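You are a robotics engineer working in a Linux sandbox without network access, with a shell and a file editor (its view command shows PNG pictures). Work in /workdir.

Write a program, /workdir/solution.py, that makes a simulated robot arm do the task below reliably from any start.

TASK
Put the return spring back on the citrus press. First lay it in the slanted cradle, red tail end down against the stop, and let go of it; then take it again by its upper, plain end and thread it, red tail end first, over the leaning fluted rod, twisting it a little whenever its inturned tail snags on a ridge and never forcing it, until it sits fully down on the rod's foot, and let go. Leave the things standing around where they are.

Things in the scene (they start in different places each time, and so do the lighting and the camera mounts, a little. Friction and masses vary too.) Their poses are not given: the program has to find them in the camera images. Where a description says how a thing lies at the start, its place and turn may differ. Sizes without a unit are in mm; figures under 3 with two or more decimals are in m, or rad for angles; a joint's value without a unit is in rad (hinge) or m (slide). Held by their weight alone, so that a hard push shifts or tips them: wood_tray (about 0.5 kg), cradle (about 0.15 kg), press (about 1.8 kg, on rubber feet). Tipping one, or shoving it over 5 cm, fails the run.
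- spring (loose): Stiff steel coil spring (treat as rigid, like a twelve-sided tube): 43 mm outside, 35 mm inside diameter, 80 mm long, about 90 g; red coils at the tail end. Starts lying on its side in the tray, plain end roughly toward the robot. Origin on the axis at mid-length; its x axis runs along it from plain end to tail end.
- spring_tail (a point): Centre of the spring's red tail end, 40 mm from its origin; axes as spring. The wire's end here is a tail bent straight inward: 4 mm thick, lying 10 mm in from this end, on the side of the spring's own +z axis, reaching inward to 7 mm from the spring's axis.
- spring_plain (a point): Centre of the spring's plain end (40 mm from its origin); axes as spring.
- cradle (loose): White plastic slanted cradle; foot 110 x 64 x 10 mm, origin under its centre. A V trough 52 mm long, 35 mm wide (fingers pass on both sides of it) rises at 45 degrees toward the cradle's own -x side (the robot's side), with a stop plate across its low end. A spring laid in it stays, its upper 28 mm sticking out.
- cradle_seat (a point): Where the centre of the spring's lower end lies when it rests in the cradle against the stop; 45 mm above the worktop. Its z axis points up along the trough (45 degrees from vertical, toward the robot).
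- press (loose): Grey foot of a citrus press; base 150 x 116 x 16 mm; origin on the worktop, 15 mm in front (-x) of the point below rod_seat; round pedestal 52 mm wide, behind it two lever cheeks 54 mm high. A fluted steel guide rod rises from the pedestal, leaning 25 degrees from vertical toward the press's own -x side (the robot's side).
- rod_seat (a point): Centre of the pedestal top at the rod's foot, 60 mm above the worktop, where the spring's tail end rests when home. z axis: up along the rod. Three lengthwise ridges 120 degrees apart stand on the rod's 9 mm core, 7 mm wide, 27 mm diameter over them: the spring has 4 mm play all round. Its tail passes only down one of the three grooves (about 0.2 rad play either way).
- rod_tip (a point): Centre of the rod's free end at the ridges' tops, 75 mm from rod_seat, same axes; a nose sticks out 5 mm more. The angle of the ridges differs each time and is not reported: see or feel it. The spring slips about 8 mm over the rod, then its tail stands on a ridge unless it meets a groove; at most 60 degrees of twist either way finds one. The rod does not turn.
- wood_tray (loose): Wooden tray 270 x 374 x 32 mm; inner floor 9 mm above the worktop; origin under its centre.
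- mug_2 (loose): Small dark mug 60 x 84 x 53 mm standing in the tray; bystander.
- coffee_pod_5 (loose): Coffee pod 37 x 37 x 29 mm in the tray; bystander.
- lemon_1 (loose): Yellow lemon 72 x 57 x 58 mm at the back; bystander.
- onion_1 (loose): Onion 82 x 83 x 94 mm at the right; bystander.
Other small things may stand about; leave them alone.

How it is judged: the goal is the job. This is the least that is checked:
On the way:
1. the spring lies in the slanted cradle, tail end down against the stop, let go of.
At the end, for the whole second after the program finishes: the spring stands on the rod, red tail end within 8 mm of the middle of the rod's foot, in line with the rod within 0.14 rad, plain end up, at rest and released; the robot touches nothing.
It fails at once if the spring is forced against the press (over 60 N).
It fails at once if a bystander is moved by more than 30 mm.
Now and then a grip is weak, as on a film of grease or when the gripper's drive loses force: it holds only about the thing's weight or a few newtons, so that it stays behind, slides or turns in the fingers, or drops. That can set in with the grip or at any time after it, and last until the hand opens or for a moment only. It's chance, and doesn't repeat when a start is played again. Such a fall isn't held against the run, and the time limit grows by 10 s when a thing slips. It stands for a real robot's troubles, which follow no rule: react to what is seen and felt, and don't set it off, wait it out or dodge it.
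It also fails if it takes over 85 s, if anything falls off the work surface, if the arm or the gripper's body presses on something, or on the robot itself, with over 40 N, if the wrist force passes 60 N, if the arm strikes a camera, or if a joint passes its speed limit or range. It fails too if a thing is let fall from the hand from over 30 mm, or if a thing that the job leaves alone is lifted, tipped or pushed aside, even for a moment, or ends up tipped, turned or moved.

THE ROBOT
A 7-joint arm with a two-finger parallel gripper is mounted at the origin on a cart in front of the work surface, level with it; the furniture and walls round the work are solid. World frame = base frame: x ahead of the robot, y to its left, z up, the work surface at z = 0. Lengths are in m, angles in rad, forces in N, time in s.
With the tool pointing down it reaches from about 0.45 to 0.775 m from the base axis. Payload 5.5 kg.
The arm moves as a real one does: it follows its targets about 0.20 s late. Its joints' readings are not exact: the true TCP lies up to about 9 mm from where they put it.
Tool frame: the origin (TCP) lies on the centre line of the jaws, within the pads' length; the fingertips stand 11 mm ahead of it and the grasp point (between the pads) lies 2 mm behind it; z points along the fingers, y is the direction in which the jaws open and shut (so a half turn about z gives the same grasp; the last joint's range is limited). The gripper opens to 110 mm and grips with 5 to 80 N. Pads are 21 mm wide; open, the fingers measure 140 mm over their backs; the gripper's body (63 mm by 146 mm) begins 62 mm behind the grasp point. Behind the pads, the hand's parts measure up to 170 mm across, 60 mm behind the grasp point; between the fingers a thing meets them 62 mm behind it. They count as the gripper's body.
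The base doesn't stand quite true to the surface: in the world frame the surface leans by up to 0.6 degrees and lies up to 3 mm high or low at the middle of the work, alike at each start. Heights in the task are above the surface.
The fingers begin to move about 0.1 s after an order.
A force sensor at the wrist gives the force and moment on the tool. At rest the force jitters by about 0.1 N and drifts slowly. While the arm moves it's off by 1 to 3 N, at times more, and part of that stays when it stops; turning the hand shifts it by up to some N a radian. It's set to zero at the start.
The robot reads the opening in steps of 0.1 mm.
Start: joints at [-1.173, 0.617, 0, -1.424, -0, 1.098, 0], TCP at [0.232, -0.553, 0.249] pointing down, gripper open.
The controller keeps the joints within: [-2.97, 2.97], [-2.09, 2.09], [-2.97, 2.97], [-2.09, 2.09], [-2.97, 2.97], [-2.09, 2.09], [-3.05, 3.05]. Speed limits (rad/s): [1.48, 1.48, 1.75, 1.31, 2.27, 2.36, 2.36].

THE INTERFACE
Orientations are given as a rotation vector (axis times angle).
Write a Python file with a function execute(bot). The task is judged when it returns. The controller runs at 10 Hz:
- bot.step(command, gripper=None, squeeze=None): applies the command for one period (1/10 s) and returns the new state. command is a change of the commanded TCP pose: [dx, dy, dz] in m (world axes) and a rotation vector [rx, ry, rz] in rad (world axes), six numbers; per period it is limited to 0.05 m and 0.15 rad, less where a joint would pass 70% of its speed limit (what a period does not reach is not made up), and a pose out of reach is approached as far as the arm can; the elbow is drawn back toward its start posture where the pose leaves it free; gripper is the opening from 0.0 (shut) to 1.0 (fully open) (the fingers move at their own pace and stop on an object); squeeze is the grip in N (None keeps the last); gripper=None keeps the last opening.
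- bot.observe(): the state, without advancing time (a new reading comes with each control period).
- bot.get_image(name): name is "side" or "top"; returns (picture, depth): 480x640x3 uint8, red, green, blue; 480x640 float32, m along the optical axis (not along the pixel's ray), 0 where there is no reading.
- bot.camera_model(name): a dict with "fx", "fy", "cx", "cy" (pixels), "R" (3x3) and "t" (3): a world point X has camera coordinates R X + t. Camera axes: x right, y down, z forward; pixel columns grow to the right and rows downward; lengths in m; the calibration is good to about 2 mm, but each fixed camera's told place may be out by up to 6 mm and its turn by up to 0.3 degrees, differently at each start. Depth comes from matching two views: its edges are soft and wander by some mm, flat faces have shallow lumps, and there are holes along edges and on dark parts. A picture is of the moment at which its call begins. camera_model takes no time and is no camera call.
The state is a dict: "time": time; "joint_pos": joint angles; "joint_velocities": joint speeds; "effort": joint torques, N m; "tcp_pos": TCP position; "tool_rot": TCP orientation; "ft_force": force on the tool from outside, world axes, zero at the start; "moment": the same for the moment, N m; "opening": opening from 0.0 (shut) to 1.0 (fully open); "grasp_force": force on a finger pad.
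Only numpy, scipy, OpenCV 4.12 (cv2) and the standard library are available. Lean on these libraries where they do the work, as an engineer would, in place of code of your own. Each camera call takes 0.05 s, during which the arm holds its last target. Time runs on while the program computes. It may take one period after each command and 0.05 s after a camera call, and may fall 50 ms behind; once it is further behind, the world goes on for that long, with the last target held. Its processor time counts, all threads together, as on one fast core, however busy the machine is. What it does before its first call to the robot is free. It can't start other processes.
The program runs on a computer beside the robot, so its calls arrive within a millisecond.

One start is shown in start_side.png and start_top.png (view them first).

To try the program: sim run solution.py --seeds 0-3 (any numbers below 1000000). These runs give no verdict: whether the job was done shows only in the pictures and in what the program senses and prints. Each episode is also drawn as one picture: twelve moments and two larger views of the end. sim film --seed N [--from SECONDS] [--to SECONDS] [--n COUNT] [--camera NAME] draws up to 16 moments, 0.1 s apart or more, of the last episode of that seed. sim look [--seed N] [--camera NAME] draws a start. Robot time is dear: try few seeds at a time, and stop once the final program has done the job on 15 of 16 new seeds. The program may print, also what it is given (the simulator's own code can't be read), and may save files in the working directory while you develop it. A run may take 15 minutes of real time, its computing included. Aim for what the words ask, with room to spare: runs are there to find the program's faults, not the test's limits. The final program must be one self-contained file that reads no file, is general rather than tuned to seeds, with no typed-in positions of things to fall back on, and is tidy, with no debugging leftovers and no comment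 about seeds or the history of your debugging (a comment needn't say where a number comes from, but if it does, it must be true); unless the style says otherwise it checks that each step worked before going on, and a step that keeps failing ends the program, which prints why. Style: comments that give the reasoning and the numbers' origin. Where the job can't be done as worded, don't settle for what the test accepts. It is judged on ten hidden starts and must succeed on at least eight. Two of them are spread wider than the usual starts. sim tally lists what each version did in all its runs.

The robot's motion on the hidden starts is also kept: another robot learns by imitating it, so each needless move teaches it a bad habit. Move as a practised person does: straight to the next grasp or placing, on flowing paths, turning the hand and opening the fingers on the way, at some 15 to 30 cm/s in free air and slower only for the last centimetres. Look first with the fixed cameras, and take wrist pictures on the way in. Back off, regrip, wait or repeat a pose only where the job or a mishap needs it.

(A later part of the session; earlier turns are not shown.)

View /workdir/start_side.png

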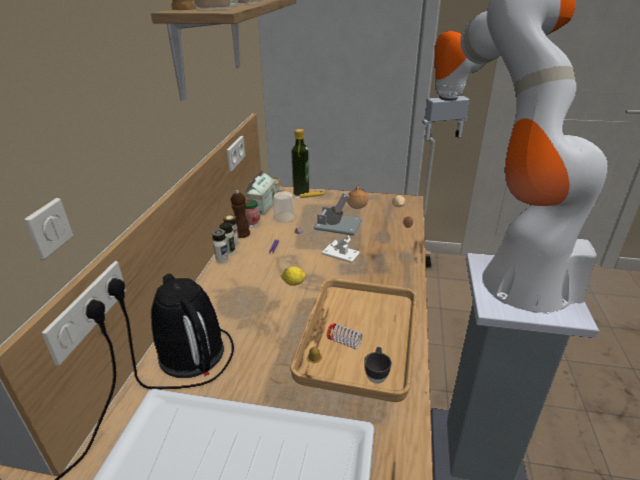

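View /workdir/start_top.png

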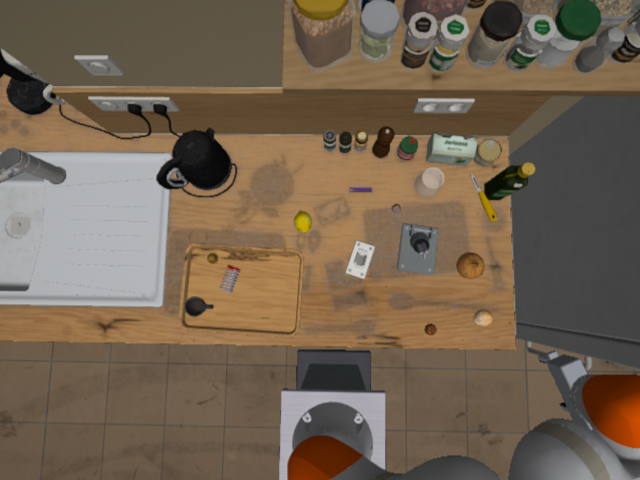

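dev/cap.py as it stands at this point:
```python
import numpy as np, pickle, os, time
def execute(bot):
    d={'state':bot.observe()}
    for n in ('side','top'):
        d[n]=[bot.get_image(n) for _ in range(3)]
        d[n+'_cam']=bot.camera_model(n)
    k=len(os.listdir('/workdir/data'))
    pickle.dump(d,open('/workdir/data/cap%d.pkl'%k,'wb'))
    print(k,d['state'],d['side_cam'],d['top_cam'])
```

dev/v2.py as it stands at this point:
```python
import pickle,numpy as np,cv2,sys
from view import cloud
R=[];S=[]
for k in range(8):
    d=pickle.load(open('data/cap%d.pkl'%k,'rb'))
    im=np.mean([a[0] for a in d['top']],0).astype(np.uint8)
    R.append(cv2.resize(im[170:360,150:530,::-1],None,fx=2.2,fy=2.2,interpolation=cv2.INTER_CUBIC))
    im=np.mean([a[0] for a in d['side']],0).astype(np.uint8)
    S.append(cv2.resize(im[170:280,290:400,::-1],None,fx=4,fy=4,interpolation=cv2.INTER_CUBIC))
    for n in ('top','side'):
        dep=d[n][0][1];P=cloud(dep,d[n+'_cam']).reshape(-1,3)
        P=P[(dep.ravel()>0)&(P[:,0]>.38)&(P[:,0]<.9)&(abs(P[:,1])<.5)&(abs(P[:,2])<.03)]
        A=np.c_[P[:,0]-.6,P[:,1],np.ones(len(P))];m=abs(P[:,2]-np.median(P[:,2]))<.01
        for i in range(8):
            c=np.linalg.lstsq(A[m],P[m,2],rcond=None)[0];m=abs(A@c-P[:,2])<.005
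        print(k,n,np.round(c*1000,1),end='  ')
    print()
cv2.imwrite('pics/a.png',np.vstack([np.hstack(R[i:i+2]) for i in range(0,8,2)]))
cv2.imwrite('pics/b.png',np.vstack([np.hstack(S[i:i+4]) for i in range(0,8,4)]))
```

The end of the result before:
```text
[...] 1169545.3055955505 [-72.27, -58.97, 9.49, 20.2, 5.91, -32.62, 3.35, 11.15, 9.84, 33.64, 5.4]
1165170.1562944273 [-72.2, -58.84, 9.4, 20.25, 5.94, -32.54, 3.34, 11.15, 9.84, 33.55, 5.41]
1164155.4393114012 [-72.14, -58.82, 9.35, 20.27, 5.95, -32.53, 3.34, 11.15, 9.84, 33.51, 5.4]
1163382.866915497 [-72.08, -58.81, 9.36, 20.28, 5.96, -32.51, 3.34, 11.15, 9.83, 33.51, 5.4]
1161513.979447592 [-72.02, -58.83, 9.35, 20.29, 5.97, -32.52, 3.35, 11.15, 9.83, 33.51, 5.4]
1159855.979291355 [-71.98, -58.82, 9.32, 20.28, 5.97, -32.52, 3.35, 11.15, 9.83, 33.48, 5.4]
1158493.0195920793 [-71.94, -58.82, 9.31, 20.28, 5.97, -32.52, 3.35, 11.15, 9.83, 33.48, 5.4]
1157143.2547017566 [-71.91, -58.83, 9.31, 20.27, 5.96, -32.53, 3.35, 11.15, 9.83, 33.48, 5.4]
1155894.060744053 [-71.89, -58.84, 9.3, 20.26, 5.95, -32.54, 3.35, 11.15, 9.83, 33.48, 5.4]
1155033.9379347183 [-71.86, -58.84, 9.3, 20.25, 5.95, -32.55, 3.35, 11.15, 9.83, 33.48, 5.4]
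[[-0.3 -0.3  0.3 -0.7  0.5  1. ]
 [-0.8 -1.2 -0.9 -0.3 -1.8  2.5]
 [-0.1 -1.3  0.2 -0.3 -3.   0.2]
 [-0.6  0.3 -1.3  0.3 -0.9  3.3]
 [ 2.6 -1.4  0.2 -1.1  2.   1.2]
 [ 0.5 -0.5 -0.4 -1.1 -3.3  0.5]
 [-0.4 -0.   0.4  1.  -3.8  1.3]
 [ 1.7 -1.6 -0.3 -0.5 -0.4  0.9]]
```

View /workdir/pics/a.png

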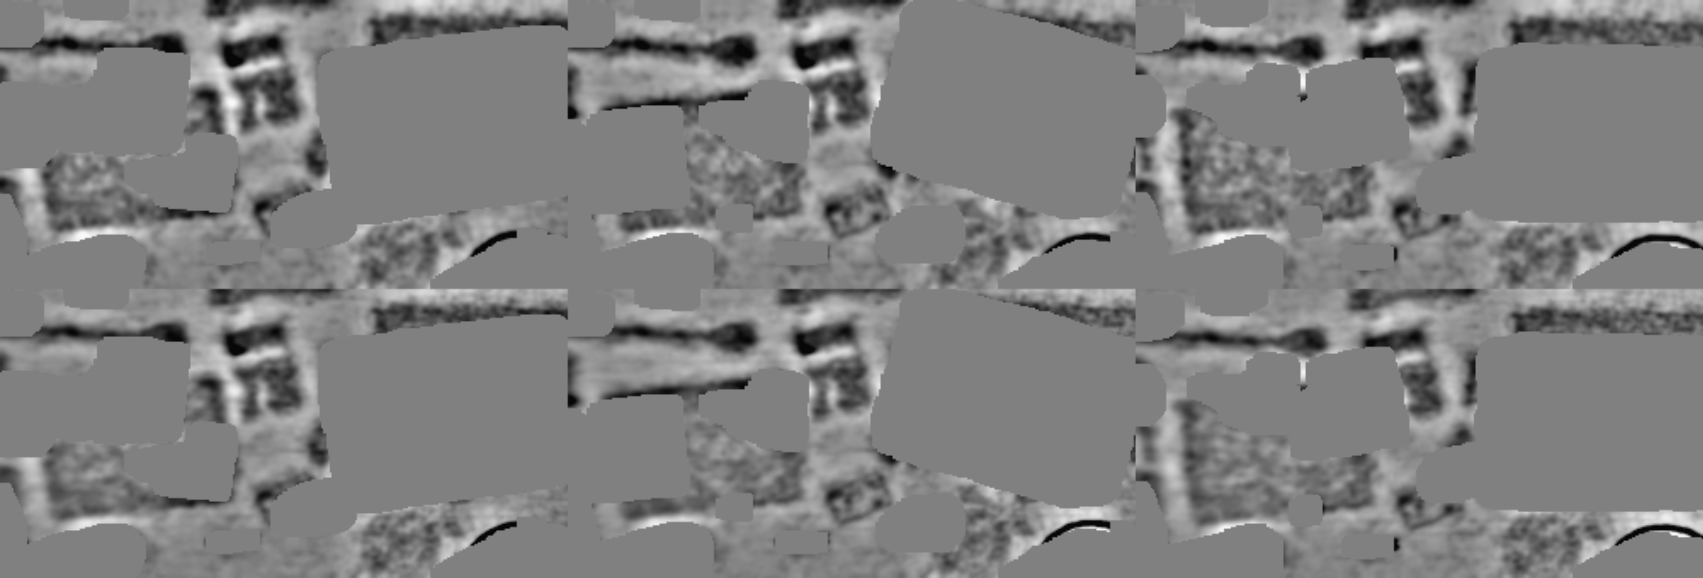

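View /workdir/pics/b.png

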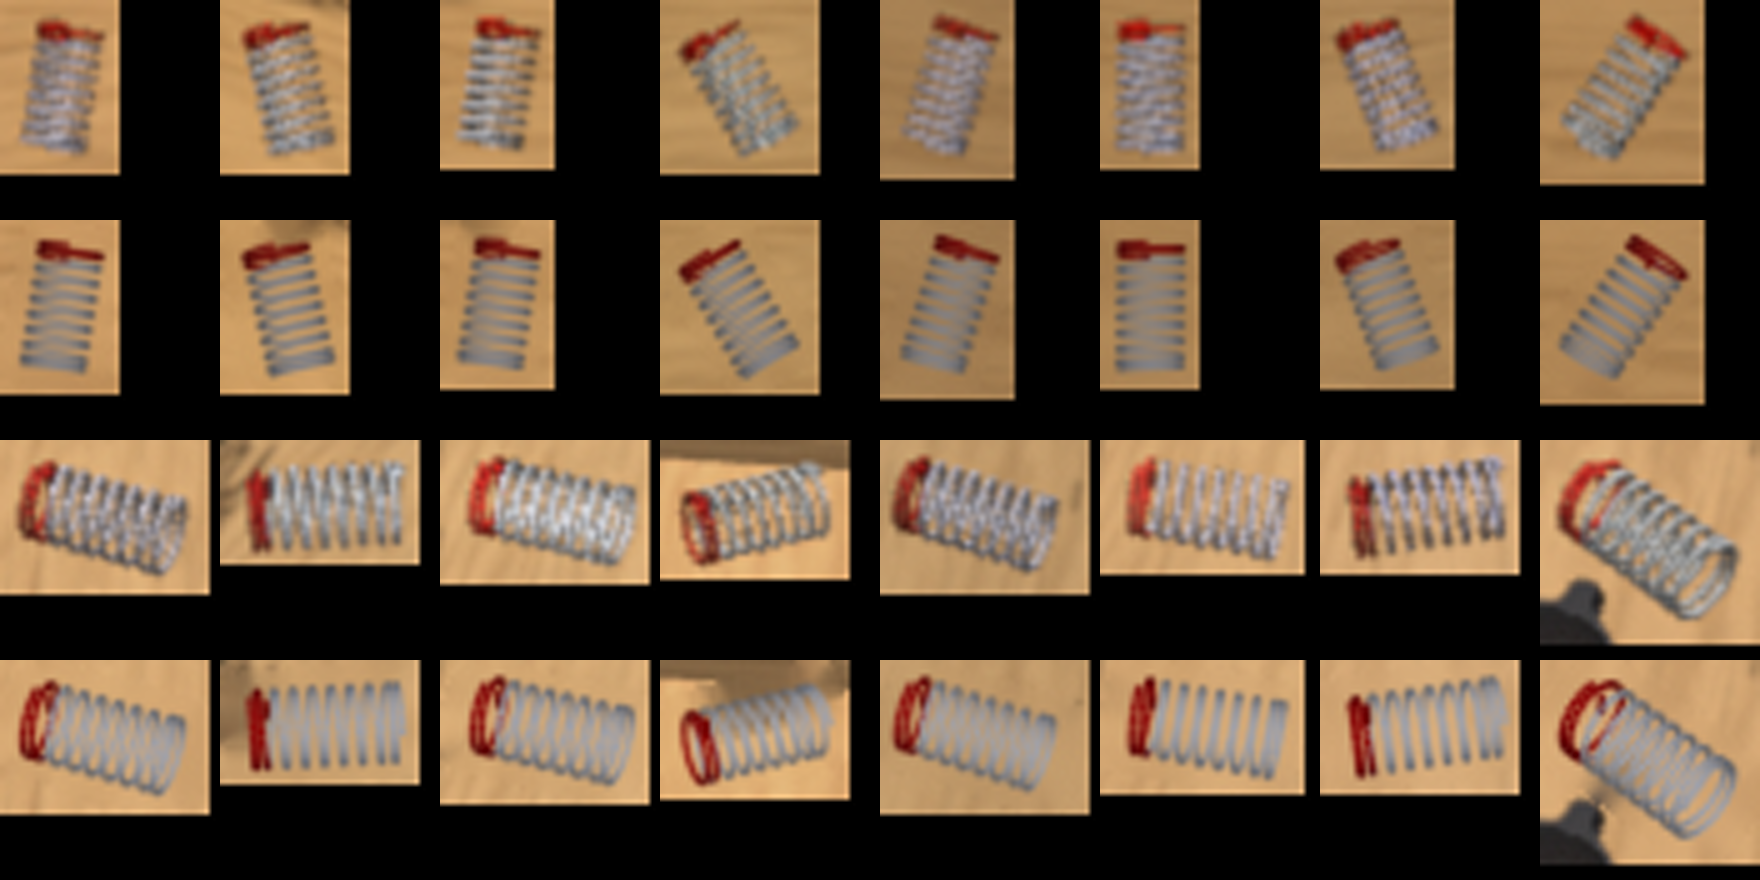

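```bash
cd /workdir; cat > dev/p1.py <<'E'
"""Put the return spring back on the citrus press, by way of the slanted cradle.

The cameras' and the arm's errors add up to 10-15 mm and the spring has 4 mm of play,
so everything is measured in one "table frame", made from the top camera and the
worktop. The side camera is aligned to that frame. On the way in to each grasp or
placing, drawings of the hand and the spring are fitted to both cameras' pictures,
which gives the arm's error there and how the spring sits in the fingers. The groove
for the tail is found by feel.

Units are m, rad, N and s. Poses are 4x4 matrices. A spring pose has its origin at
mid-length and x toward the tail end; its y axis is the line along which the jaws
close. The coil's own turn about x ("roll") is kept apart, as only drawing needs it.
"""
import cv2
import numpy as np
from scipy.interpolate import BSpline
from scipy.ndimage import binary_fill_holes, map_coordinates
from scipy.spatial.transform import Rotation

cv2.setNumThreads(1)    # all threads' time is charged, so more of them gain nothing

# Sizes from the task.
SPRING_HALF, SPRING_RADIUS, WIRE_RADIUS = 0.040, 0.0215, 0.0195   # the last: to mid-wire
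CRADLE_FOOT, PRESS_BASE = (0.110, 0.064, 0.010), (0.150, 0.116, 0.016)
CRADLE_SLOPE, ROD_SLOPE = np.radians(45), np.radians(65)          # above the horizontal
ROD_LENGTH = 0.075
SNAG_DEPTH = 0.008      # how far the spring is on the rod when its tail meets a ridge
GRASP_BACK = 0.002      # grasp point behind the TCP
FULL_OPENING = 0.110
# Seats from the centres of the bases: heights from the task, x measured in pictures.
CRADLE_SEAT, ROD_SEAT = (0.030, 0.0, 0.045), (0.005, 0.0, 0.060)
# The hand as the cameras see it, fitted to pictures: centre and half sizes, tool frame.
BODY_CENTRE, BODY_HALF = np.array([0, 0, -0.100]), np.array([0.0237, 0.0725, 0.0347])
FINGER_Z, FINGER_HALF, PAD_THICKNESS = -0.027, np.array([0.0108, 0.006, 0.038]), 0.0022
# Link lengths that reproduce the reported TCP from the reported joints.
SHOULDER_Z, UPPER_ARM, FOREARM, WRIST_TO_TCP = 0.36, 0.42, 0.40, 0.2725

UP = np.array([0.0, 0.0, 1.0])
AREA = (0.33, 0.85, -0.50, 0.50)    # worktop within reach, with a border: x and y limits


class Failure(Exception):
    """The job cannot go on."""


class Mishap(Exception):
    """A step did not work; the job goes on from wherever the spring now is."""


# --------------------------------------------------------------------------- geometry

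def pose(at=(0, 0, 0), turn=(0, 0, 0)):
    T = np.eye(4)
    T[:3, :3], T[:3, 3] = cv2.Rodrigues(np.array(turn, float))[0], at
    return T


def roll(angle):
    return pose(turn=(angle, 0, 0))


def pitch(angle):
    return pose(turn=(0, angle, 0))


def yaw(angle):
    return pose(turn=(0, 0, angle))


def along(distance):
    return pose((distance, 0, 0))


def apply(T, points):
    return np.asarray(points) @ T[:3, :3].T + T[:3, 3]


def wrap(angle):
    return (angle + np.pi) % (2 * np.pi) - np.pi


def rotvec(R):
    return Rotation.from_matrix(R[:3, :3]).as_rotvec()


def in_area(P):
    return ((P[..., 0] > AREA[0]) & (P[..., 0] < AREA[1])
            & (P[..., 1] > AREA[2]) & (P[..., 1] < AREA[3]))


def grow(mask, pixels):
    return cv2.dilate(mask.astype(np.uint8), np.ones((2 * pixels + 1,) * 2, np.uint8)) > 0


def reported_tool(state):
    return pose(state["tcp_pos"], state["tool_rot"])


# ---------------------------------------------------------------------------- cameras

class Camera:
    """A fixed camera, with a picture of the scene without arm and spring (the plate)."""

    def __init__(self, bot, name):
        model = bot.camera_model(name)
        self.name = name
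        self.focal = np.array([model["fx"], model["fy"]])
        self.centre = np.array([model["cx"], model["cy"]])
        self.R = np.array(model["R"])
        self.eye = -self.R.T @ model["t"]
        frames = [bot.get_image(name) for _ in range(3)]    # depth jitters by about 3 mm
        depths = np.array([depth for _, depth in frames])
        self.plate = np.mean([image for image, _ in frames], axis=0, dtype=np.float32)
        self.depth = depths.sum(0) / np.maximum((depths > 0).sum(0), 1).astype(np.float32)

    def move(self, T):
        self.eye, self.R = apply(T, self.eye), self.R @ T[:3, :3].T

    def distance(self, P):
        return (P - self.eye) @ self.R[2]

    def project(self, P):
        Q = (P - self.eye) @ self.R.T
        return Q[..., :2] / Q[..., 2:] * self.focal + self.centre

    def rays(self, uv):
        return (uv - self.centre) / self.focal @ self.R[:2] + self.R[2]

    def cloud(self, depth, corner=(0, 0)):
        uv = np.indices(depth.shape)[::-1].transpose(1, 2, 0) + corner
        return self.eye + self.rays(uv) * depth[..., None]

    def sample(self, image, P, how=cv2.INTER_LINEAR):
        uv = self.project(P).astype(np.float32)
        return cv2.remap(image.astype(np.float32), uv[..., 0], uv[..., 1], how)

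    def window(self, P, border):
        """Top left pixel and slices of the picture's part round the points."""
        uv = self.project(P)
        size = np.array(self.depth.shape[::-1])
        low = np.clip(uv.min(0).astype(int) - border, 0, size - 2)
        high = np.clip(uv.max(0).astype(int) + border + 2, low + 2, size)
        return low, np.s_[low[1]:high[1], low[0]:high[0]]

    def outline(self, P, corner, shape):
        """Mask of the points' convex hull in a window."""
        mask = np.zeros(shape, np.uint8)
        uv = np.round(self.project(P) - corner).astype(np.int32)
        return cv2.fillConvexPoly(mask, cv2.convexHull(uv), 1) > 0


def level_cameras(top, side):
    """Move both cameras so that the bare worktop is z = 0 and they agree on it."""
    P = top.cloud(top.depth)
    z = cv2.medianBlur(P[..., 2].astype(np.float32), 3)
    floor = np.percentile(z[in_area(P) & (abs(z) < 0.03)], 30)
    # The tray's floor is only 9 mm up and would tilt the plane: fill in its rim.
    covered = grow(binary_fill_holes(z > floor + 0.014), 5)
    middle = np.array([(AREA[0] + AREA[1]) / 2, 0, 0])
    for camera in (top, side):
        P = camera.cloud(camera.depth)[::2, ::2]
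        P = P[in_area(P) & (abs(P[..., 2]) < 0.03)]
        P = P[top.sample(covered, P[None], cv2.INTER_NEAREST)[0] == 0]
        A = np.c_[P[:, :2] - middle[:2], np.ones(len(P))]
        flat = abs(P[:, 2] - np.median(P[:, 2])) < 0.008
        for _ in range(5):
            plane = np.linalg.lstsq(A[flat], P[flat, 2], rcond=None)[0]
            flat = abs(A @ plane - P[:, 2]) < 0.004
        camera.move(pose(middle, (-plane[1], plane[0], 0)) @ pose(-middle - plane[2] * UP))

    # What is left is a shift and a turn in the plane: match the wood's grain and stains.
    cell = 0.003
    x, y = np.mgrid[AREA[0]:AREA[1]:cell, AREA[2]:AREA[3]:cell]
    grid = np.stack([x, y, 0 * x], -1)
    bare, maps = np.ones(x.shape, bool), []
    for camera in (top, side):
        z = cv2.medianBlur(camera.cloud(camera.depth)[..., 2].astype(np.float32), 5)
        bare &= abs(camera.sample(z, grid, cv2.INTER_NEAREST)) < 0.005
        maps.append(np.log(camera.sample(camera.plate, grid) + 5) @ np.float32([1, 0.5, -1]))
    bare = ~grow(~grow(bare, 1), 5)
    weight = bare.astype(np.float32)
    share = cv2.GaussianBlur(weight, (0, 0), 8) + 1e-6
    grain = [np.clip(cv2.GaussianBlur(m, (0, 0), 1)
                     - cv2.GaussianBlur(m * weight, (0, 0), 8) / share, -0.15, 0.15)
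             for m in maps]
    warp = np.eye(2, 3, dtype=np.float32)
    try:
        for blur in (9, 1):
            _, warp = cv2.findTransformECC(
                grain[0] * grow(bare, 2), grain[1], warp, cv2.MOTION_EUCLIDEAN,
                (cv2.TERM_CRITERIA_COUNT | cv2.TERM_CRITERIA_EPS, 30, 1e-4),
                bare.astype(np.uint8), blur)
    except cv2.error:
        raise Failure("the two cameras' views of the worktop do not match")
    top_to_side = np.eye(4)
    top_to_side[:2, :2], top_to_side[:2, 3] = warp[::-1, 1::-1], warp[::-1, 2] * cell
    side.move(pose(grid[0, 0]) @ np.linalg.inv(top_to_side) @ pose(-grid[0, 0]))


class View:
    """One picture, and the hand's reported pose and opening at that moment."""

    def __init__(self, camera, image, depth, state):
        self.camera, self.image, self.depth = camera, image, depth
        self.tool, self.gap = reported_tool(state), state["opening"] * FULL_OPENING

    def wrist_mask(self, tool, corner, window):
        """Pixels that show the wrist or the arm in front of the hand."""
        depth = self.depth[window]
        behind_body = (self.camera.cloud(depth, corner) - tool[:3, 3]) @ tool[:3, 2] < -0.147
        return grow((depth > 0) & behind_body & (depth < self.camera.distance(tool[:3, 3])), 2)


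def gauss_newton(residuals, x, guess, spread, rounds, extra=None):
    """Robust fit of picture residuals (grey levels), held to a guess of given spread.

    Written out because the cost must be a fixed few evaluations while the arm moves,
    and the robust weights must spare the guess and the optional extra(x) rows.
    Neighbouring pixels err together, so each counts as if its noise were 50 levels.
    """
    x, steps = np.array(x, float), np.minimum(spread, np.where(spread > 0.02, 0.02, 3e-4))
    for _ in range(rounds):
        r = residuals(x)
        J = np.array([(residuals(x + d) - r) for d in np.diag(steps)]).T / steps
        w = 1 / (1 + (r / 20) ** 2) / 50 ** 2
        H = (J.T * w) @ J + np.diag(spread ** -2.0)
        g = J.T @ (w * r) + (x - guess) / spread ** 2
        for row, miss in extra(x) if extra else ():
            H, g = H + np.outer(row, row), g + row * miss
        # Reweighted steps fall short, hence the factor.
        x -= 1.3 * np.linalg.solve(H, g)
    return x


# ------------------------------------------------------------------- cradle and press

def fit_base(top, size, height):
    """Pose of the grey or white base of this size, under a part of this height."""
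    image, P = top.plate, top.cloud(top.depth)
    grey = (image[..., 0] - image[..., 2] < 0.25 * image[..., 0]) & in_area(P)
    z = np.where(top.depth > 0, P[..., 2], 0).astype(np.float32)

    # Coarse: slide the base's outline over a map of what is grey and raised.
    cell = 0.004
    x, y = np.mgrid[AREA[0]:AREA[1]:cell, AREA[2]:AREA[3]:cell]
    grid = np.stack([x, y, 0 * x + size[2]], -1)
    solid = top.sample(grey & (cv2.medianBlur(z, 3) > 0.004), grid)
    tallest = cv2.dilate(top.sample(cv2.medianBlur(z, 3), grid), np.ones((23, 23), np.uint8))
    a, b = np.mgrid[-28:29, -28:29] * cell
    best = (-np.inf,)
    for angle in np.radians(np.arange(-60, 61, 6)):     # both lean toward the robot
        out = np.maximum(abs(a * np.cos(angle) + b * np.sin(angle)) - size[0] / 2,
                         abs(b * np.cos(angle) - a * np.sin(angle)) - size[1] / 2)
        inside, around = (out < 0) & (out > -0.016), (out > 0) & (out < 0.012)
        score = cv2.filter2D(solid, -1, inside / inside.sum() - around / around.sum())
        score[abs(tallest - height) > 0.03] = 0
        i = np.unravel_index(score.argmax(), score.shape)
        best = max(best, (score[i], x[i], y[i], angle))
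    if best[0] < 0.5:
        return None

    # Fine: red minus blue is high on wood and about nil on any shade of grey, so its
    # mean across an edge tells where the edge lies, to a fraction of a pixel.
    warmth = image[..., 0] - image[..., 2]
    T = pose((*best[1:3], 0), (0, 0, best[3]))
    across = np.linspace(-0.009, 0.009, 19)
    for _ in range(4):
        rows, offsets = [], []
        for quarter in range(4):
            half, run = size[quarter % 2] / 2, size[1 - quarter % 2] / 2
            edge = T @ yaw(quarter * np.pi / 2) @ along(half)
            flank_seen = (top.eye - edge[:3, 3]) @ edge[:3, 0] > 0
            t = np.arange(0.01 - run, run - 0.009, 0.003)
            points = np.stack(np.broadcast_arrays(
                across, t[:, None], 0.002 if flank_seen else size[2]), -1)
            uv = top.project(apply(edge, points))
            profile = map_coordinates(warmth, [uv[..., 1], uv[..., 0]], order=1)
            inner, outer = profile[:, :3].mean(1), profile[:, -3:].mean(1)
            clear = outer - inner > 20
            wood = (profile.mean(1) - inner)[clear] / (outer - inner)[clear]
            offsets += list((0.5 - wood) * 0.019)
            rows += [(*edge[:2, 0], -s, 1) for s in t[clear]]   # x, y, turn, common growth
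        if len(rows) < 30:
            return None
        A, offsets, w = np.array(rows), np.array(offsets), np.ones(len(rows))
        for _ in range(4):
            change = np.linalg.lstsq(A * w[:, None], offsets * w, rcond=None)[0]
            w = 1 / np.sqrt(1 + ((A @ change - offsets) / 0.0006) ** 2)
        T = pose((*change[:2], 0)) @ T @ yaw(change[2])
    return T


# --------------------------------------------------------------------------- the hand

CORNERS = np.array([(x, y, z) for x in (-1, 1) for y in (-1, 1) for z in (-1, 1)])


def hand_boxes(gap):
    """Centre and half sizes of the two fingers and the body."""
    y = gap / 2 + PAD_THICKNESS + FINGER_HALF[1]
    return [(np.array([0, -y, FINGER_Z]), FINGER_HALF), (np.array([0, y, FINGER_Z]), FINGER_HALF),
            (BODY_CENTRE, BODY_HALF)]


def hand_mask(view, tool, corner, shape):
    return np.any([view.camera.outline(apply(tool, centre + CORNERS * half), corner, shape)
                   for centre, half in hand_boxes(view.gap)], axis=0)


class HandPatch:
    """The pixels on and round the hand in one view, to compare with a drawing of it."""

    def __init__(self, view, error, border):
        camera = self.camera = view.camera
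        self.tool = view.tool
        tool = pose(error) @ view.tool
        boxes = hand_boxes(view.gap)
        corner, window = camera.window(
            apply(tool, np.vstack([c + CORNERS * h for c, h in boxes])), border)
        mask = hand_mask(view, tool, corner, view.depth[window].shape)
        free = ~view.wrist_mask(tool, corner, window)
        used = grow(mask, border) & free
        self.uv = (np.argwhere(used)[:, ::-1] + corner).astype(np.float32)
        self.image, self.plate = view.image[window][used], camera.plate[window][used]
        self.points = camera.cloud(view.depth[window], corner)[mask & free]

        # The faces turned to the camera: far finger, near finger, then the body on top.
        self.eye = apply(np.linalg.inv(tool), camera.eye)
        self.solids = []
        for index in ((0, 1, 2) if self.eye[1] > 0 else (1, 0, 2)):
            centre, half = boxes[index]
            faces = []
            for axis in np.flatnonzero(abs(self.eye - centre) > half + 0.01):
                quad = CORNERS[CORNERS[:, axis] == np.sign(self.eye - centre)[axis]][[0, 1, 3, 2]]
                faces.append((axis + 3 * (index == 2), apply(self.tool, centre + quad * half)))
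            self.solids.append(faces)

    def colour_misfit(self, error):
        """Picture minus drawing; each kind of face takes the colour that suits it best."""
        cover = np.zeros((6, len(self.uv)), np.float32)
        for faces in self.solids:
            layer = np.zeros_like(cover)
            for kind, quad in faces:
                q = self.camera.project(quad + error)
                normal = (q[[1, 2, 3, 0]] - q)[:, ::-1] * (1, -1)
                normal /= np.linalg.norm(normal, axis=1)[:, None]
                normal *= np.sign((q[2] - q[0]) @ normal[0])
                inward = np.float32(normal) @ self.uv.T - np.float32((q * normal).sum(1))[:, None]
                step = np.tanh(inward / 0.85) / 2       # edges are blurred over about a pixel
                layer[kind] = np.maximum(step[0] + step[2], 0) * np.maximum(step[1] + step[3], 0)
            cover = cover * (1 - layer.sum(0)) + layer
        own = self.image - self.plate * (1 - cover.sum(0))[:, None]
        weighted = cover
        for _ in range(2):
            colours = np.linalg.solve(weighted @ cover.T + 0.01 * np.eye(6), weighted @ own + 1.3)
            misfit = own - cover.T @ np.float32(colours)
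            weighted = cover / (1 + np.einsum("ij,ij->i", misfit, misfit) / 300)
        return misfit.ravel()

    def depth_rows(self, error, reach=0.008):
        """Per face of the body, how far the depth readings lie from it, over their error."""
        local = (self.points - self.tool[:3, 3] - error) @ self.tool[:3, :3] - BODY_CENTRE
        sight = (self.eye - BODY_CENTRE) / np.linalg.norm(self.eye - BODY_CENTRE)
        for axis in np.flatnonzero(abs(sight) > 0.3):
            miss = np.sign(sight[axis]) * BODY_HALF[axis] - local[:, axis]
            inner = np.delete(abs(local) < BODY_HALF - 0.008, axis, axis=1).all(1)
            on_face = inner & (abs(miss) < reach)
            if on_face.sum() >= 25:
                yield self.tool[:3, axis] / 0.002, np.median(miss[on_face]) / 0.002


def fit_hand(views, error, spread):
    """The hand's place in the table frame minus its reported place. Yields between stages."""
    guess, spread = error, np.full(3, spread)
    if spread[0] > 0.005:
        # A first sighting may be 6 pixels out, too far for edges. Depth brings it near,
        # except across the side camera's view, where a few places are tried.
        patches = [HandPatch(view, error, 7) for view in views]
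        for reach in (0.025, 0.012):
            rows = [row for p in patches for row in p.depth_rows(error, reach)]
            A = np.array([row for row, _ in rows] + list(np.diag(1 / spread)))
            miss = np.r_[[miss for _, miss in rows], (error - guess) / spread]
            error = error - np.linalg.lstsq(A, miss, rcond=None)[0]
        error = min((error + (dx, 0, 0) for dx in np.arange(-0.012, 0.0121, 0.004)), key=lambda e: sum(
            np.log1p((p.colour_misfit(e) / 20) ** 2).sum() for p in patches))
        yield
    for rounds in (3, 2):
        patches = [HandPatch(view, error, 3) for view in views]
        error = gauss_newton(lambda e: np.concatenate([p.colour_misfit(e) for p in patches]),
                             error, guess, spread, rounds,
                             lambda e: [row for p in patches for row in p.depth_rows(e)])
        yield
    if not any(True for p in patches for _ in p.depth_rows(error)):
        raise Failure("the cameras do not find the hand where the arm reports it")
    return error


# ------------------------------------------------------------------------- the spring

def wire_model():
    """Ends and redness of short pieces of the wire; turns and pitches fitted to pictures."""
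    turns = np.linspace(-7.19, 2.03, 200)
    x = np.interp(turns, (-7.19, -5.88, 0.93, 2.03), (-0.038, -0.0325, 0.0335, 0.038))
    coil = np.c_[x, -WIRE_RADIUS * np.sin(2 * np.pi * turns), WIRE_RADIUS * np.cos(2 * np.pi * turns)]
    tail = np.linspace((0.030, 0, 0.007), (0.030, 0, WIRE_RADIUS), 4)
    return (np.vstack([coil[:-1], tail[:-1]]), np.vstack([coil[1:], tail[1:]]),
            np.r_[turns[1:] > 0.62, np.ones(3)])


WIRE_FROM, WIRE_TO, WIRE_RED = wire_model()
SPRING_HULL = np.array([(x, SPRING_RADIUS * np.cos(a), SPRING_RADIUS * np.sin(a))
                        for x in (-SPRING_HALF, 0, SPRING_HALF) for a in np.arange(12) * np.pi / 6])
# Brightness, red-green and yellow-blue. Brightness counts less: steel glints.
CHANNELS = np.float32([(0.2, 0.2, 0.2), (0.7, -0.7, 0), (0.4, 0.4, -0.8)]).T
RED, STEEL = np.float32([98, 10, 9]) @ CHANNELS, np.float32([111, 111, 116]) @ CHANNELS


class SpringPatch:
    """The pixels round some points in one view, to compare with a drawing of the spring."""

    def __init__(self, view, error, points, border):
        camera = self.camera = view.camera
        self.corner, window = camera.window(points, border)
        self.image, self.plate = view.image[window] @ CHANNELS, camera.plate[window] @ CHANNELS
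        tool, nearest = pose(error) @ view.tool, camera.distance(points).min()
        hidden = grow(hand_mask(view, tool, self.corner, self.image.shape[:2]), 1)
        hidden |= grow((view.depth[window] > 0) & (view.depth[window] < nearest - 0.03), 2)
        self.used = ~hidden
        self.light = 1.25 if camera.name == "side" else 1.0     # measured with the wire model

    def draw(self, T, light=1.0, blur=0.6):
        camera = self.camera
        a, b = camera.project(apply(T, WIRE_FROM)), camera.project(apply(T, WIRE_TO))
        scale = camera.focal[0] / camera.distance(T[:3, 3])
        # A piece seen end-on still covers a little. 3.4 mm is the wire's apparent width.
        area = (0.85 * np.linalg.norm(a - b, axis=1) + 0.0008 * scale) * 0.0034 * scale
        u, v = ((a + b) / 2 - self.corner).T
        rows, columns = (np.exp(-np.minimum(
            np.float32((np.arange(n) - c[:, None]) / blur) ** 2 / 2, 20))
            for n, c in zip(self.used.shape, (v, u)))
        eye = ((camera.eye - T[:3, 3]) @ T[:3, :3])[1:]
        facing = WIRE_FROM[:, 1:] @ eye / np.linalg.norm(eye) / WIRE_RADIUS
        front = np.clip(2.5 * facing + 0.5, 0, 1)
        shade = (0.62 + 0.54 * abs(facing)) * light * self.light    # flanks are darker
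        picture = self.plate
        for layer in (1 - front, front):
            ink = layer * area / (2 * np.pi * blur ** 2) * np.array(
                [np.ones_like(shade), shade * WIRE_RED, shade * (1 - WIRE_RED)])
            cover, red, steel = ((rows.T * np.float32(ink)[:, None]) @ columns)[..., None]
            picture = picture + (red * RED + steel * STEEL - cover * picture) / np.maximum(cover, 1)
        return picture

    def misfit(self, T, light=1.0, soften=0):
        difference = (self.image - self.draw(T, light)) * self.used[..., None]
        if soften:      # smears out the single coils, which would trap a rough guess
            difference = cv2.GaussianBlur(difference, (0, 0), soften)
        return difference[self.used].ravel()

    def evidence(self, T, light=1.0):
        """How much of the drawing is found in the picture, and how much there is to find.

        Both per channel, as sums of squared differences from the plate.
        """
        drawn, seen = (cv2.GaussianBlur((p - self.plate) * self.used[..., None], (0, 0), 1)
                       for p in (self.draw(T, light), self.image))
        return np.array([(seen ** 2 - (seen - drawn) ** 2).sum((0, 1)), (drawn ** 2).sum((0, 1))])


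class Sighting:
    """A spring pose refined in the views, from a guess of given spread.

    The spread is x, y, z, roll, pitch and yaw in the guess's own axes. `gain` ranks
    sightings in the same views; `match` is near 1 for a true one, below 0 for none.
    """

    def __init__(self, views, error, guess, coil_roll, spread):
        patches = [SpringPatch(view, error, apply(guess, SPRING_HULL), 5) for view in views]
        patches = [p for p in patches if p.used.sum() > 100]
        self.pose, self.roll, self.gain, self.match = guess, coil_roll, 0.0, -1.0
        if not patches:
            return

        def placed(x):
            return guess @ pose(x[:3], (0, x[4], x[5]))

        x = start = np.array([0, 0, 0, coil_roll, 0, 0, 1.0])
        for soften, rounds in ((1.5, 2), (0, 2)):
            x = gauss_newton(lambda x: np.concatenate(
                [p.misfit(placed(x) @ roll(x[3]), x[6], soften) for p in patches]),
                x, start, np.r_[spread, 0.2], rounds)
        self.pose, self.roll = placed(x), x[3]
        found, expected = sum(p.evidence(self.pose @ roll(self.roll), x[6]) for p in patches)
        self.gain = found.sum()
        self.match = self.gain / (expected.sum() + 1000)


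def best_sighting(views, error, guesses, spread):
    """The best of several rough guesses, whatever the coil's roll."""
    points = np.vstack([apply(T, SPRING_HULL) for T in guesses])
    patches = [SpringPatch(view, error, points, 4) for view in views]
    ranked = sorted(guesses, key=lambda T: -sum(p.evidence(T)[0].sum() for p in patches))
    best = max((Sighting(views, error, T, 0.0, spread) for T in ranked[:2]), key=lambda s: s.gain)
    return max((Sighting(views, error, best.pose, best.roll + turn, spread)
                for turn in np.arange(3) * 2 * np.pi / 3), key=lambda s: s.gain)


# Spreads for a Sighting: lying on a flat floor, in the fingers, and in any way at all.
LYING = np.array([0.008, 0.008, 0.001, 1.0, 0.005, 0.2])
HELD = np.array([0.005, 0.001, 0.005, 0.3, 0.1, 0.005])
LOOSE = np.array([0.005, 0.005, 0.005, 1.0, 0.15, 0.15])


class Scene:
    """What stands on the worktop, from the pictures taken before the arm moves in."""

    CELL = 0.005

    def __init__(self, bot):
        self.top, self.side = self.cameras = Camera(bot, "top"), Camera(bot, "side")
        level_cameras(self.top, self.side)
        # The heights are those of the trough's upper end and the rod's tip.
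        cradle = fit_base(self.top, CRADLE_FOOT, 0.062)
        press = fit_base(self.top, PRESS_BASE, 0.128)
        if cradle is None or press is None:
            raise Failure("cannot find the " + ("cradle" if cradle is None else "press"))
        self.in_cradle = cradle @ pose(CRADLE_SEAT) @ pitch(CRADLE_SLOPE) @ along(-SPRING_HALF)
        self.on_rod = press @ pose(ROD_SEAT) @ pitch(ROD_SLOPE) @ along(-SPRING_HALF)
        self.map_heights()

        # No picture is without the spring yet; a wide median stands in for one.
        views = [View(self.top, self.top.plate, self.top.depth, bot.observe())]
        self.top.plate = np.float32(cv2.medianBlur(np.uint8(self.top.plate), 41))
        self.spring = self.search(views, np.zeros(3), in_tray=True)
        self.top.plate = views[0].image
        if self.spring is None:
            raise Failure("cannot find the spring in the tray")
        hull = apply(self.spring.pose, SPRING_HULL)
        for camera in self.cameras:
            mask = grow(camera.outline(hull, 0, camera.depth.shape), 4)
            filled = cv2.inpaint(np.uint8(camera.plate), np.uint8(mask), 3, cv2.INPAINT_TELEA)
            camera.plate[mask], camera.depth[mask] = filled[mask], 0
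        self.map_heights()

    def cells(self, P):
        index = ((P[..., :2] - AREA[::2]) / self.CELL).astype(int)
        return tuple(np.moveaxis(np.clip(index, 0, np.array(self.heights.shape) - 1), -1, 0))

    def map_heights(self):
        top = self.top
        self.heights = np.zeros((round((AREA[1] - AREA[0]) / self.CELL) + 1,
                                 round((AREA[3] - AREA[2]) / self.CELL) + 1), np.float32)
        P = top.cloud(cv2.medianBlur(top.depth, 3))
        P = P[in_area(P) & (P[..., 2] < 0.4)]
        # Depth rounds off the thin rod, so it is entered from its known shape.
        rod = [apply(self.on_rod, SPRING_HULL * (s, 0.65, 0.65)) for s in (0.3, 0.6, 1)]
        P = np.vstack([P] + rod)
        np.maximum.at(self.heights, self.cells(P), P[:, 2])
        self.obstacles = cv2.dilate(self.heights, np.ones((3, 3), np.uint8))
        self.wide_obstacles = cv2.dilate(self.heights, np.ones((9, 9), np.uint8))

    def floor(self, point):
        """Height of what a spring would lie on here: worktop, tray or the press's base."""
        i, j = self.cells(point)
        around = self.heights[max(i - 8, 0):i + 9, max(j - 8, 0):j + 9]
        return min((0.0, 0.009, PRESS_BASE[2]), key=lambda z: abs(z - np.median(around)))

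    def search(self, views, error, in_tray=False):
        """Look for the spring at every red spot that is not on the plate."""
        found = []
        for view in views:
            camera, image = view.camera, np.float32(view.image)
            red = (image[..., 0] > 1.9 * image[..., 1] + 10) & (image[..., 1] < 2 * image[..., 2] + 10)
            red &= abs(image - camera.plate).sum(2) > 40
            _, _, stats, centres = cv2.connectedComponentsWithStats(np.uint8(grow(red, 1)))
            for ray in camera.rays(centres[(stats[:, 4] > 25) & (stats[:, 4] < 600)]):
                def at(z):
                    return camera.eye + ray * (z - camera.eye[2]) / ray[2]
                if not in_area(at(0.03)):
                    continue
                z = 0.009 if in_tray else self.floor(at(0.03))
                red_end = along(0.005 - SPRING_HALF)
                lying = [pose(at(z + SPRING_RADIUS)) @ yaw(a) @ red_end
                         for a in np.arange(24) * np.pi / 12]
                found.append(best_sighting(views, error, lying, LYING))
                if not in_tray:
                    upright = [pose(at(z + 0.005)) @ pitch(np.pi / 2) @ red_end,
                               pose(at(z + 0.075)) @ pitch(-np.pi / 2) @ red_end]
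                    found.append(best_sighting(views, error, upright, LOOSE))
        if not in_tray:
            for slots in ([self.in_cradle @ along(-s) for s in (0, 0.01, 0.02)],
                          [self.on_rod @ along(-s) for s in np.arange(0, 0.071, 0.01)]):
                found.append(best_sighting(views, error, slots, LOOSE))
        return max((s for s in found if s.match > 0.4), key=lambda s: s.gain, default=None)
E
cat > dev/t1.py <<'E'
import sys,pickle,glob,time
from p1 import *
np.set_printoptions(precision=1,suppress=True,linewidth=170)
class Fake:
    def __init__(s,d): s.d=d; s.i=0
    def camera_model(s,n): return s.d[n+'_cam']
    def get_image(s,n): s.i+=1; return s.d[n][s.i%3]
    def observe(s): return dict(tcp_pos=np.array([.232,-.553,.249]),tool_rot=np.array([1.738,2.615,0]),opening=1.)
def run(g):
    ts=[]
    try:
        while 1: t=time.process_time(); next(g); ts.append(time.process_time()-t)
    except StopIteration as e: return e.value,np.array(ts)*1e3
if __name__=='__main__':
  acc={}
  for k in range(8):
    t=time.process_time(); S=Scene(Fake(pickle.load(open('data/cap%d.pkl'%k,'rb'))))
    print(k,round(time.process_time()-t,2),S.spring.pose[:3,3]*1e3,round(S.spring.match,2),round(S.spring.roll,2),S.in_cradle[:3,3]*1e3,S.on_rod[:3,3]*1e3)
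    F=S.on_rod@along(.04)
    a,b=np.mgrid[-.1:.03:.0002,-.04:.04:.0002]
    acc.setdefault(0,[]).append(S.side.sample(S.side.plate,apply(F,np.stack([a,0*a,b],-1))))
    for j,x in((1,0),(2,-.075)): acc.setdefault(j,[]).append(S.top.sample(S.top.plate,apply(F,np.stack([0*a+x,b,-a-.035],-1))))
  I=[np.ascontiguousarray((np.mean(acc[j],0)*1.4).clip(0,255).astype(np.uint8)[:650,:400,::-1]) for j in acc]
  for y in(125,500): cv2.drawMarker(I[0],(200,y),(255,0,0),0,135)
  for j,r in((1,130),(2,67)): cv2.circle(I[j],(200,325),r,(255,0,0)); cv2.drawMarker(I[j],(200,325),(255,0,0))
  cv2.imwrite('pics/a.png',np.hstack(I))
  for nm in sorted(glob.glob('data/h*')):
    S=Scene(Fake(pickle.load(open(nm+'/main.pkl','rb')))); e=np.zeros(3); sp=.01; G=S.spring.pose; rl=S.spring.roll; H=None
    for f in sorted(glob.glob(nm+'/s*.pkl')):
        s=pickle.load(open(f,'rb')); V=[View(c,*s[c.name][0],s['st']) for c in S.cameras]
        e,ts=run(fit_hand(V,e,sp)); sp=.003; T=pose(e)@V[0].tool; tag=s['tag']; msg=''
        if tag in('closed','closed2'):
            H=np.linalg.inv(T)@G; H[1,3]=0; H[:3,:3]=pitch(np.arctan2(-H[2,0],H[0,0]))[:3,:3]
        if tag in('open','above','at2'): H=None; G=S.in_cradle
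        if H is not None: G=T@H
        t=time.process_time(); q=Sighting(V,e,G,rl,HELD if H is not None else LOOSE); t=time.process_time()-t
        d=np.linalg.inv(G)@q.pose
        print(tag.ljust(8),e*1e3,ts,'| d',d[:3,3]*1e3,np.degrees(rotvec(d)),'roll %.2f match %.2f t %.3f'%(q.roll,q.match,t),'tail',(apply(d,[.04,0,0])-[.04,0,0])*1e3)
E
OMP_NUM_THREADS=1 python3 dev/t1.py
```

View /workdir/pics/a.png

```text
0 0.36 [566.8 257.9  30.2] 1.12 -0.14 [ 642.3 -131.5   73.3] [ 503.  -241.9   96.3]
1 0.37 [558.6 265.1  30.1] 0.95 0.08 [ 555.2 -120.8   73.3] [ 602.6 -364.1   96.3]
2 0.37 [602.6 259.3  30.2] 1.01 0.09 [ 521.7 -262.3   73.3] [ 521.7 -103.8   96.3]
3 0.38 [472.7 147.2  30.3] 0.94 -0.01 [618.4 -53.4  73.3] [ 499.7 -181.7   96.3]
4 0.38 [445.9 198.3  30.5] 1.06 0.03 [480.6 -70.9  73.3] [ 582.6 -213.1   96.3]
5 0.36 [504.1 250.6  30.4] 1.28 -0.12 [579.7 -28.3  73.3] [ 632.6 -229.1   96.3]
6 0.37 [601.5 266.5  30.3] 1.12 0.06 [ 482.3 -168.    73.3] [ 651.5 -149.7   96.3]
7 0.47 [447.8 324.5  30.6] 0.98 0.12 [ 489.3 -152.9   73.3] [513.5 -12.1  96.3]
pre      [-2.7 13.7  6.7] [11.7 14.3  9.8] | d [1.4 4.6 3.9] [ 0.   0.2 -0.1] roll -0.12 match 0.73 t 0.022 tail [1.4 4.5 3.8]
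at       [-2.2 14.2  6.7] [14.4  9.8] | d [0.  1.2 1.4] [-0.   0.1 -0.1] roll -0.11 match 0.80 t 0.023 tail [0.  1.2 1.4]
closed   [-2.2 14.2  6.7] [13.4  9.5] | d [-2.   0.6  2.6] [0.  0.4 0.1] roll 0.09 match 0.85 t 0.023 tail [-2.   0.7  2.3]
lift     [-3.  14.6  7.7] [15.7 10. ] | d [-1.9  0.9  2.1] [0.  0.5 0.1] roll 0.15 match 0.78 t 0.023 tail [-1.9  1.   1.7]
cradle   [-2.5 14.3  7.5] [13.5  8.9] | d [-2.7 -0.1  2.5] [0.  0.1 0. ] roll -0.03 match 0.91 t 0.013 tail [-2.7 -0.1  2.4]
lay      [-2.  13.9  7.1] [14.5  9.5] | d [-2.8 -0.1  2.1] [ 0.  -0.4  0. ] roll -0.05 match 0.92 t 0.012 tail [-2.8 -0.1  2.3]
open     [-1.8 13.5  6.9] [12.4  8.5] | d [-2.  -0.8  0.8] [ 0.  -0.6  0.5] roll 0.10 match 0.84 t 0.012 tail [-2.  -0.4  1.2]
above    [-1.1 13.9  7.5] [12.7  8.4] | d [-2.1 -0.9  0.8] [ 0.  -1.5  1.6] roll -0.12 match 0.72 t 0.012 tail [-2.1  0.2  1.8]
at2      [-0.6 13.6  7.6] [12.4  8.6] | d [-2.  -1.1  0.5] [ 0.  -1.7  2. ] roll -0.17 match 0.67 t 0.012 tail [-2.   0.2  1.7]
closed2  [-0.7 13.7  7.4] [13.4  8.5] | d [-2.8 -0.1  1.6] [-0.  -1.4  0. ] roll -0.00 match 0.75 t 0.012 tail [-2.8 -0.1  2.6]
rod      [-0.7 13.   7.6] [13.8  8.9] | d [-3.6 -0.1  2.2] [ 0.   0.7 -0. ] roll 0.08 match 0.96 t 0.021 tail [-3.6 -0.1  1.7]
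tw       [ 0.2 13.7  9.1] [18.2 12.8] | d [-2.8 -1.5  0.9] [ 0.   0.4 -0.1] roll 0.06 match 0.92 t 0.023 tail [-2.8 -1.6  0.6]
tw       [-0.2 13.3  9.1] [13.5  9.4] | d [-3.1 -0.7  3.6] [ 0.  -1.3 -0. ] roll 0.07 match 0.90 t 0.022 tail [-3.1 -0.7  4.5]
pre      [-0.1  2.   5.9] [11.3 13.4  9.4] | d [-0.6  1.6  1.7] [ 0.   0.  -0.4] roll 0.04 match 1.06 t 0.023 tail [-0.6  1.3  1.7]
at       [-0.1  2.2  5.4] [13.1  9. ] | d [-0.8  1.7  1.9] [-0.   0.2 -0.3] roll 0.05 match 0.93 t 0.022 tail [-0.8  1.5  1.8]
closed   [-0.2  2.6  5.6] [15.7  9.9] | d [-0.7  0.7  0.9] [ 0.   0.8 -0. ] roll -0.03 match 0.97 t 0.024 tail [-0.7  0.7  0.3]
lift     [-0.4  2.1  6. ] [15.1 10.7] | d [-0.7  0.8  1.4] [-0.   0.6 -0. ] roll -0.01 match 0.99 t 0.026 tail [-0.7  0.8  1. ]
cradle   [2.9 0.2 6.7] [16.4  9.8] | d [-1.5 -0.   1.1] [ 0.  -0.8  0. ] roll -0.04 match 0.86 t 0.012 tail [-1.5 -0.   1.6]
lay      [3.4 0.3 6.6] [14.8  9.4] | d [-1.7 -0.   1.1] [ 0. -1.  0.] roll -0.00 match 0.89 t 0.013 tail [-1.7 -0.   1.8]
open     [3.4 0.1 6.5] [14.3  9.4] | d [-0.1 -0.3  0.8] [ 0.  -0.6  0.3] roll 0.17 match 0.83 t 0.012 tail [-0.1 -0.1  1.2]
above    [4.  0.7 6.7] [11.9  8.5] | d [ 0.2 -0.3  0.8] [-0.   0.3 -0.6] roll 0.25 match 0.73 t 0.012 tail [ 0.2 -0.7  0.6]
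at2      [4.2 0.6 6.7] [11.9  7.6] | d [ 0.1 -0.2  0.9] [-0.   0.3 -0.4] roll 0.21 match 0.70 t 0.011 tail [ 0.1 -0.5  0.7]
closed2  [4.2 0.6 6.7] [12.6  8. ] | d [-0.7 -0.   1. ] [ 0.  0. -0.] roll 0.02 match 0.67 t 0.012 tail [-0.7 -0.   1. ]
rod      [ 4.1 -0.7  6.9] [13.6  9.1] | d [-1.8  0.2  1.3] [-0.   1.4 -0. ] roll -0.03 match 0.71 t 0.022 tail [-1.8  0.1  0.4]
tw       [ 5.6 -0.1  9.5] [18.5 12.5] | d [-0.8 -1.4 -0.2] [ 0.   0.4 -0.1] roll -0.01 match 0.57 t 0.022 tail [-0.8 -1.5 -0.4]
tw       [ 4.6 -0.4  8.2] [15.2 10.1] | d [-1.3 -0.2  3.1] [ 0.   0.3 -0. ] roll -0.05 match 0.67 t 0.024 tail [-1.3 -0.2  2.9]
pre      [5.9 9.2 4.7] [12.3 16.3 10.8] | d [-1.1  1.3  2.4] [ 0.   0.4 -0.2] roll 0.01 match 1.21 t 0.021 tail [-1.1  1.1  2.1]
at       [5.8 9.5 4.5] [13.4  9.5] | d [-1.3  1.2  1.8] [ 0.  -0.2  2.6] roll 0.62 match 1.22 t 0.013 tail [-1.3  3.   2. ]
closed   [5.8 9.7 4.7] [13.3  8.4] | d [-2.   0.4  0.8] [ 0.   0.4 -0. ] roll 0.12 match 1.16 t 0.012 tail [-2.   0.4  0.5]
lift     [5.5 9.6 5. ] [14.4  9.5] | d [-1.2  0.5  0.7] [0.  0.3 0. ] roll 0.40 match 1.24 t 0.024 tail [-1.2  0.5  0.5]
cradle   [7.5 6.9 4.3] [12.5  8.4] | d [-2.  -0.1  3.2] [-0.  -0.6 -0. ] roll 0.13 match 1.37 t 0.011 tail [-2.  -0.1  3.6]
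lay      [8.1 6.6 5.2] [12.6  9.2] | d [-1.7 -0.   2. ] [ 0.   0.3 -0. ] roll 0.08 match 1.19 t 0.011 tail [-1.7 -0.   1.8]
open     [7.9 6.6 4.8] [14.  9.] | d [0.4 0.3 0.7] [-0.  -0.2  0.3] roll 0.19 match 1.19 t 0.011 tail [0.4 0.5 0.8]
above    [10.1  6.4  7.4] [13.6  9. ] | d [0.1 0.3 0.6] [-0.   1.6  0.2] roll -0.08 match 0.94 t 0.022 tail [ 0.   0.5 -0.6]
at2      [10.3  6.   6.6] [13.9  9. ] | d [ 0.6 -0.4  0.1] [0.  1.1 0.2] roll -0.01 match 0.84 t 0.022 tail [ 0.6 -0.2 -0.7]
closed2  [10.1  6.2  7.5] [13.4  9. ] | d [-0.4 -0.9  0.6] [ 0.   2.5 -0. ] roll 0.05 match 0.72 t 0.022 tail [-0.4 -0.9 -1.1]
rod      [7.7 7.2 3.7] [15.   9.5] | d [-3.9 -0.   4.3] [-0.   1.2 -0. ] roll 0.05 match 1.11 t 0.013 tail [-3.9 -0.1  3.5]
tw       [7.8 7.1 7.4] [16.6 11.2] | d [-0.4 -0.7  1. ] [-0.   2.7 -0.1] roll -0.03 match 1.06 t 0.023 tail [-0.5 -0.7 -0.9]
tw       [9.  7.3 5.6] [13.7  9.8] | d [-1.4 -1.4  1.3] [-0.  -1.7 -0.1] roll 0.03 match 1.05 t 0.022 tail [-1.5 -1.4  2.4]
```

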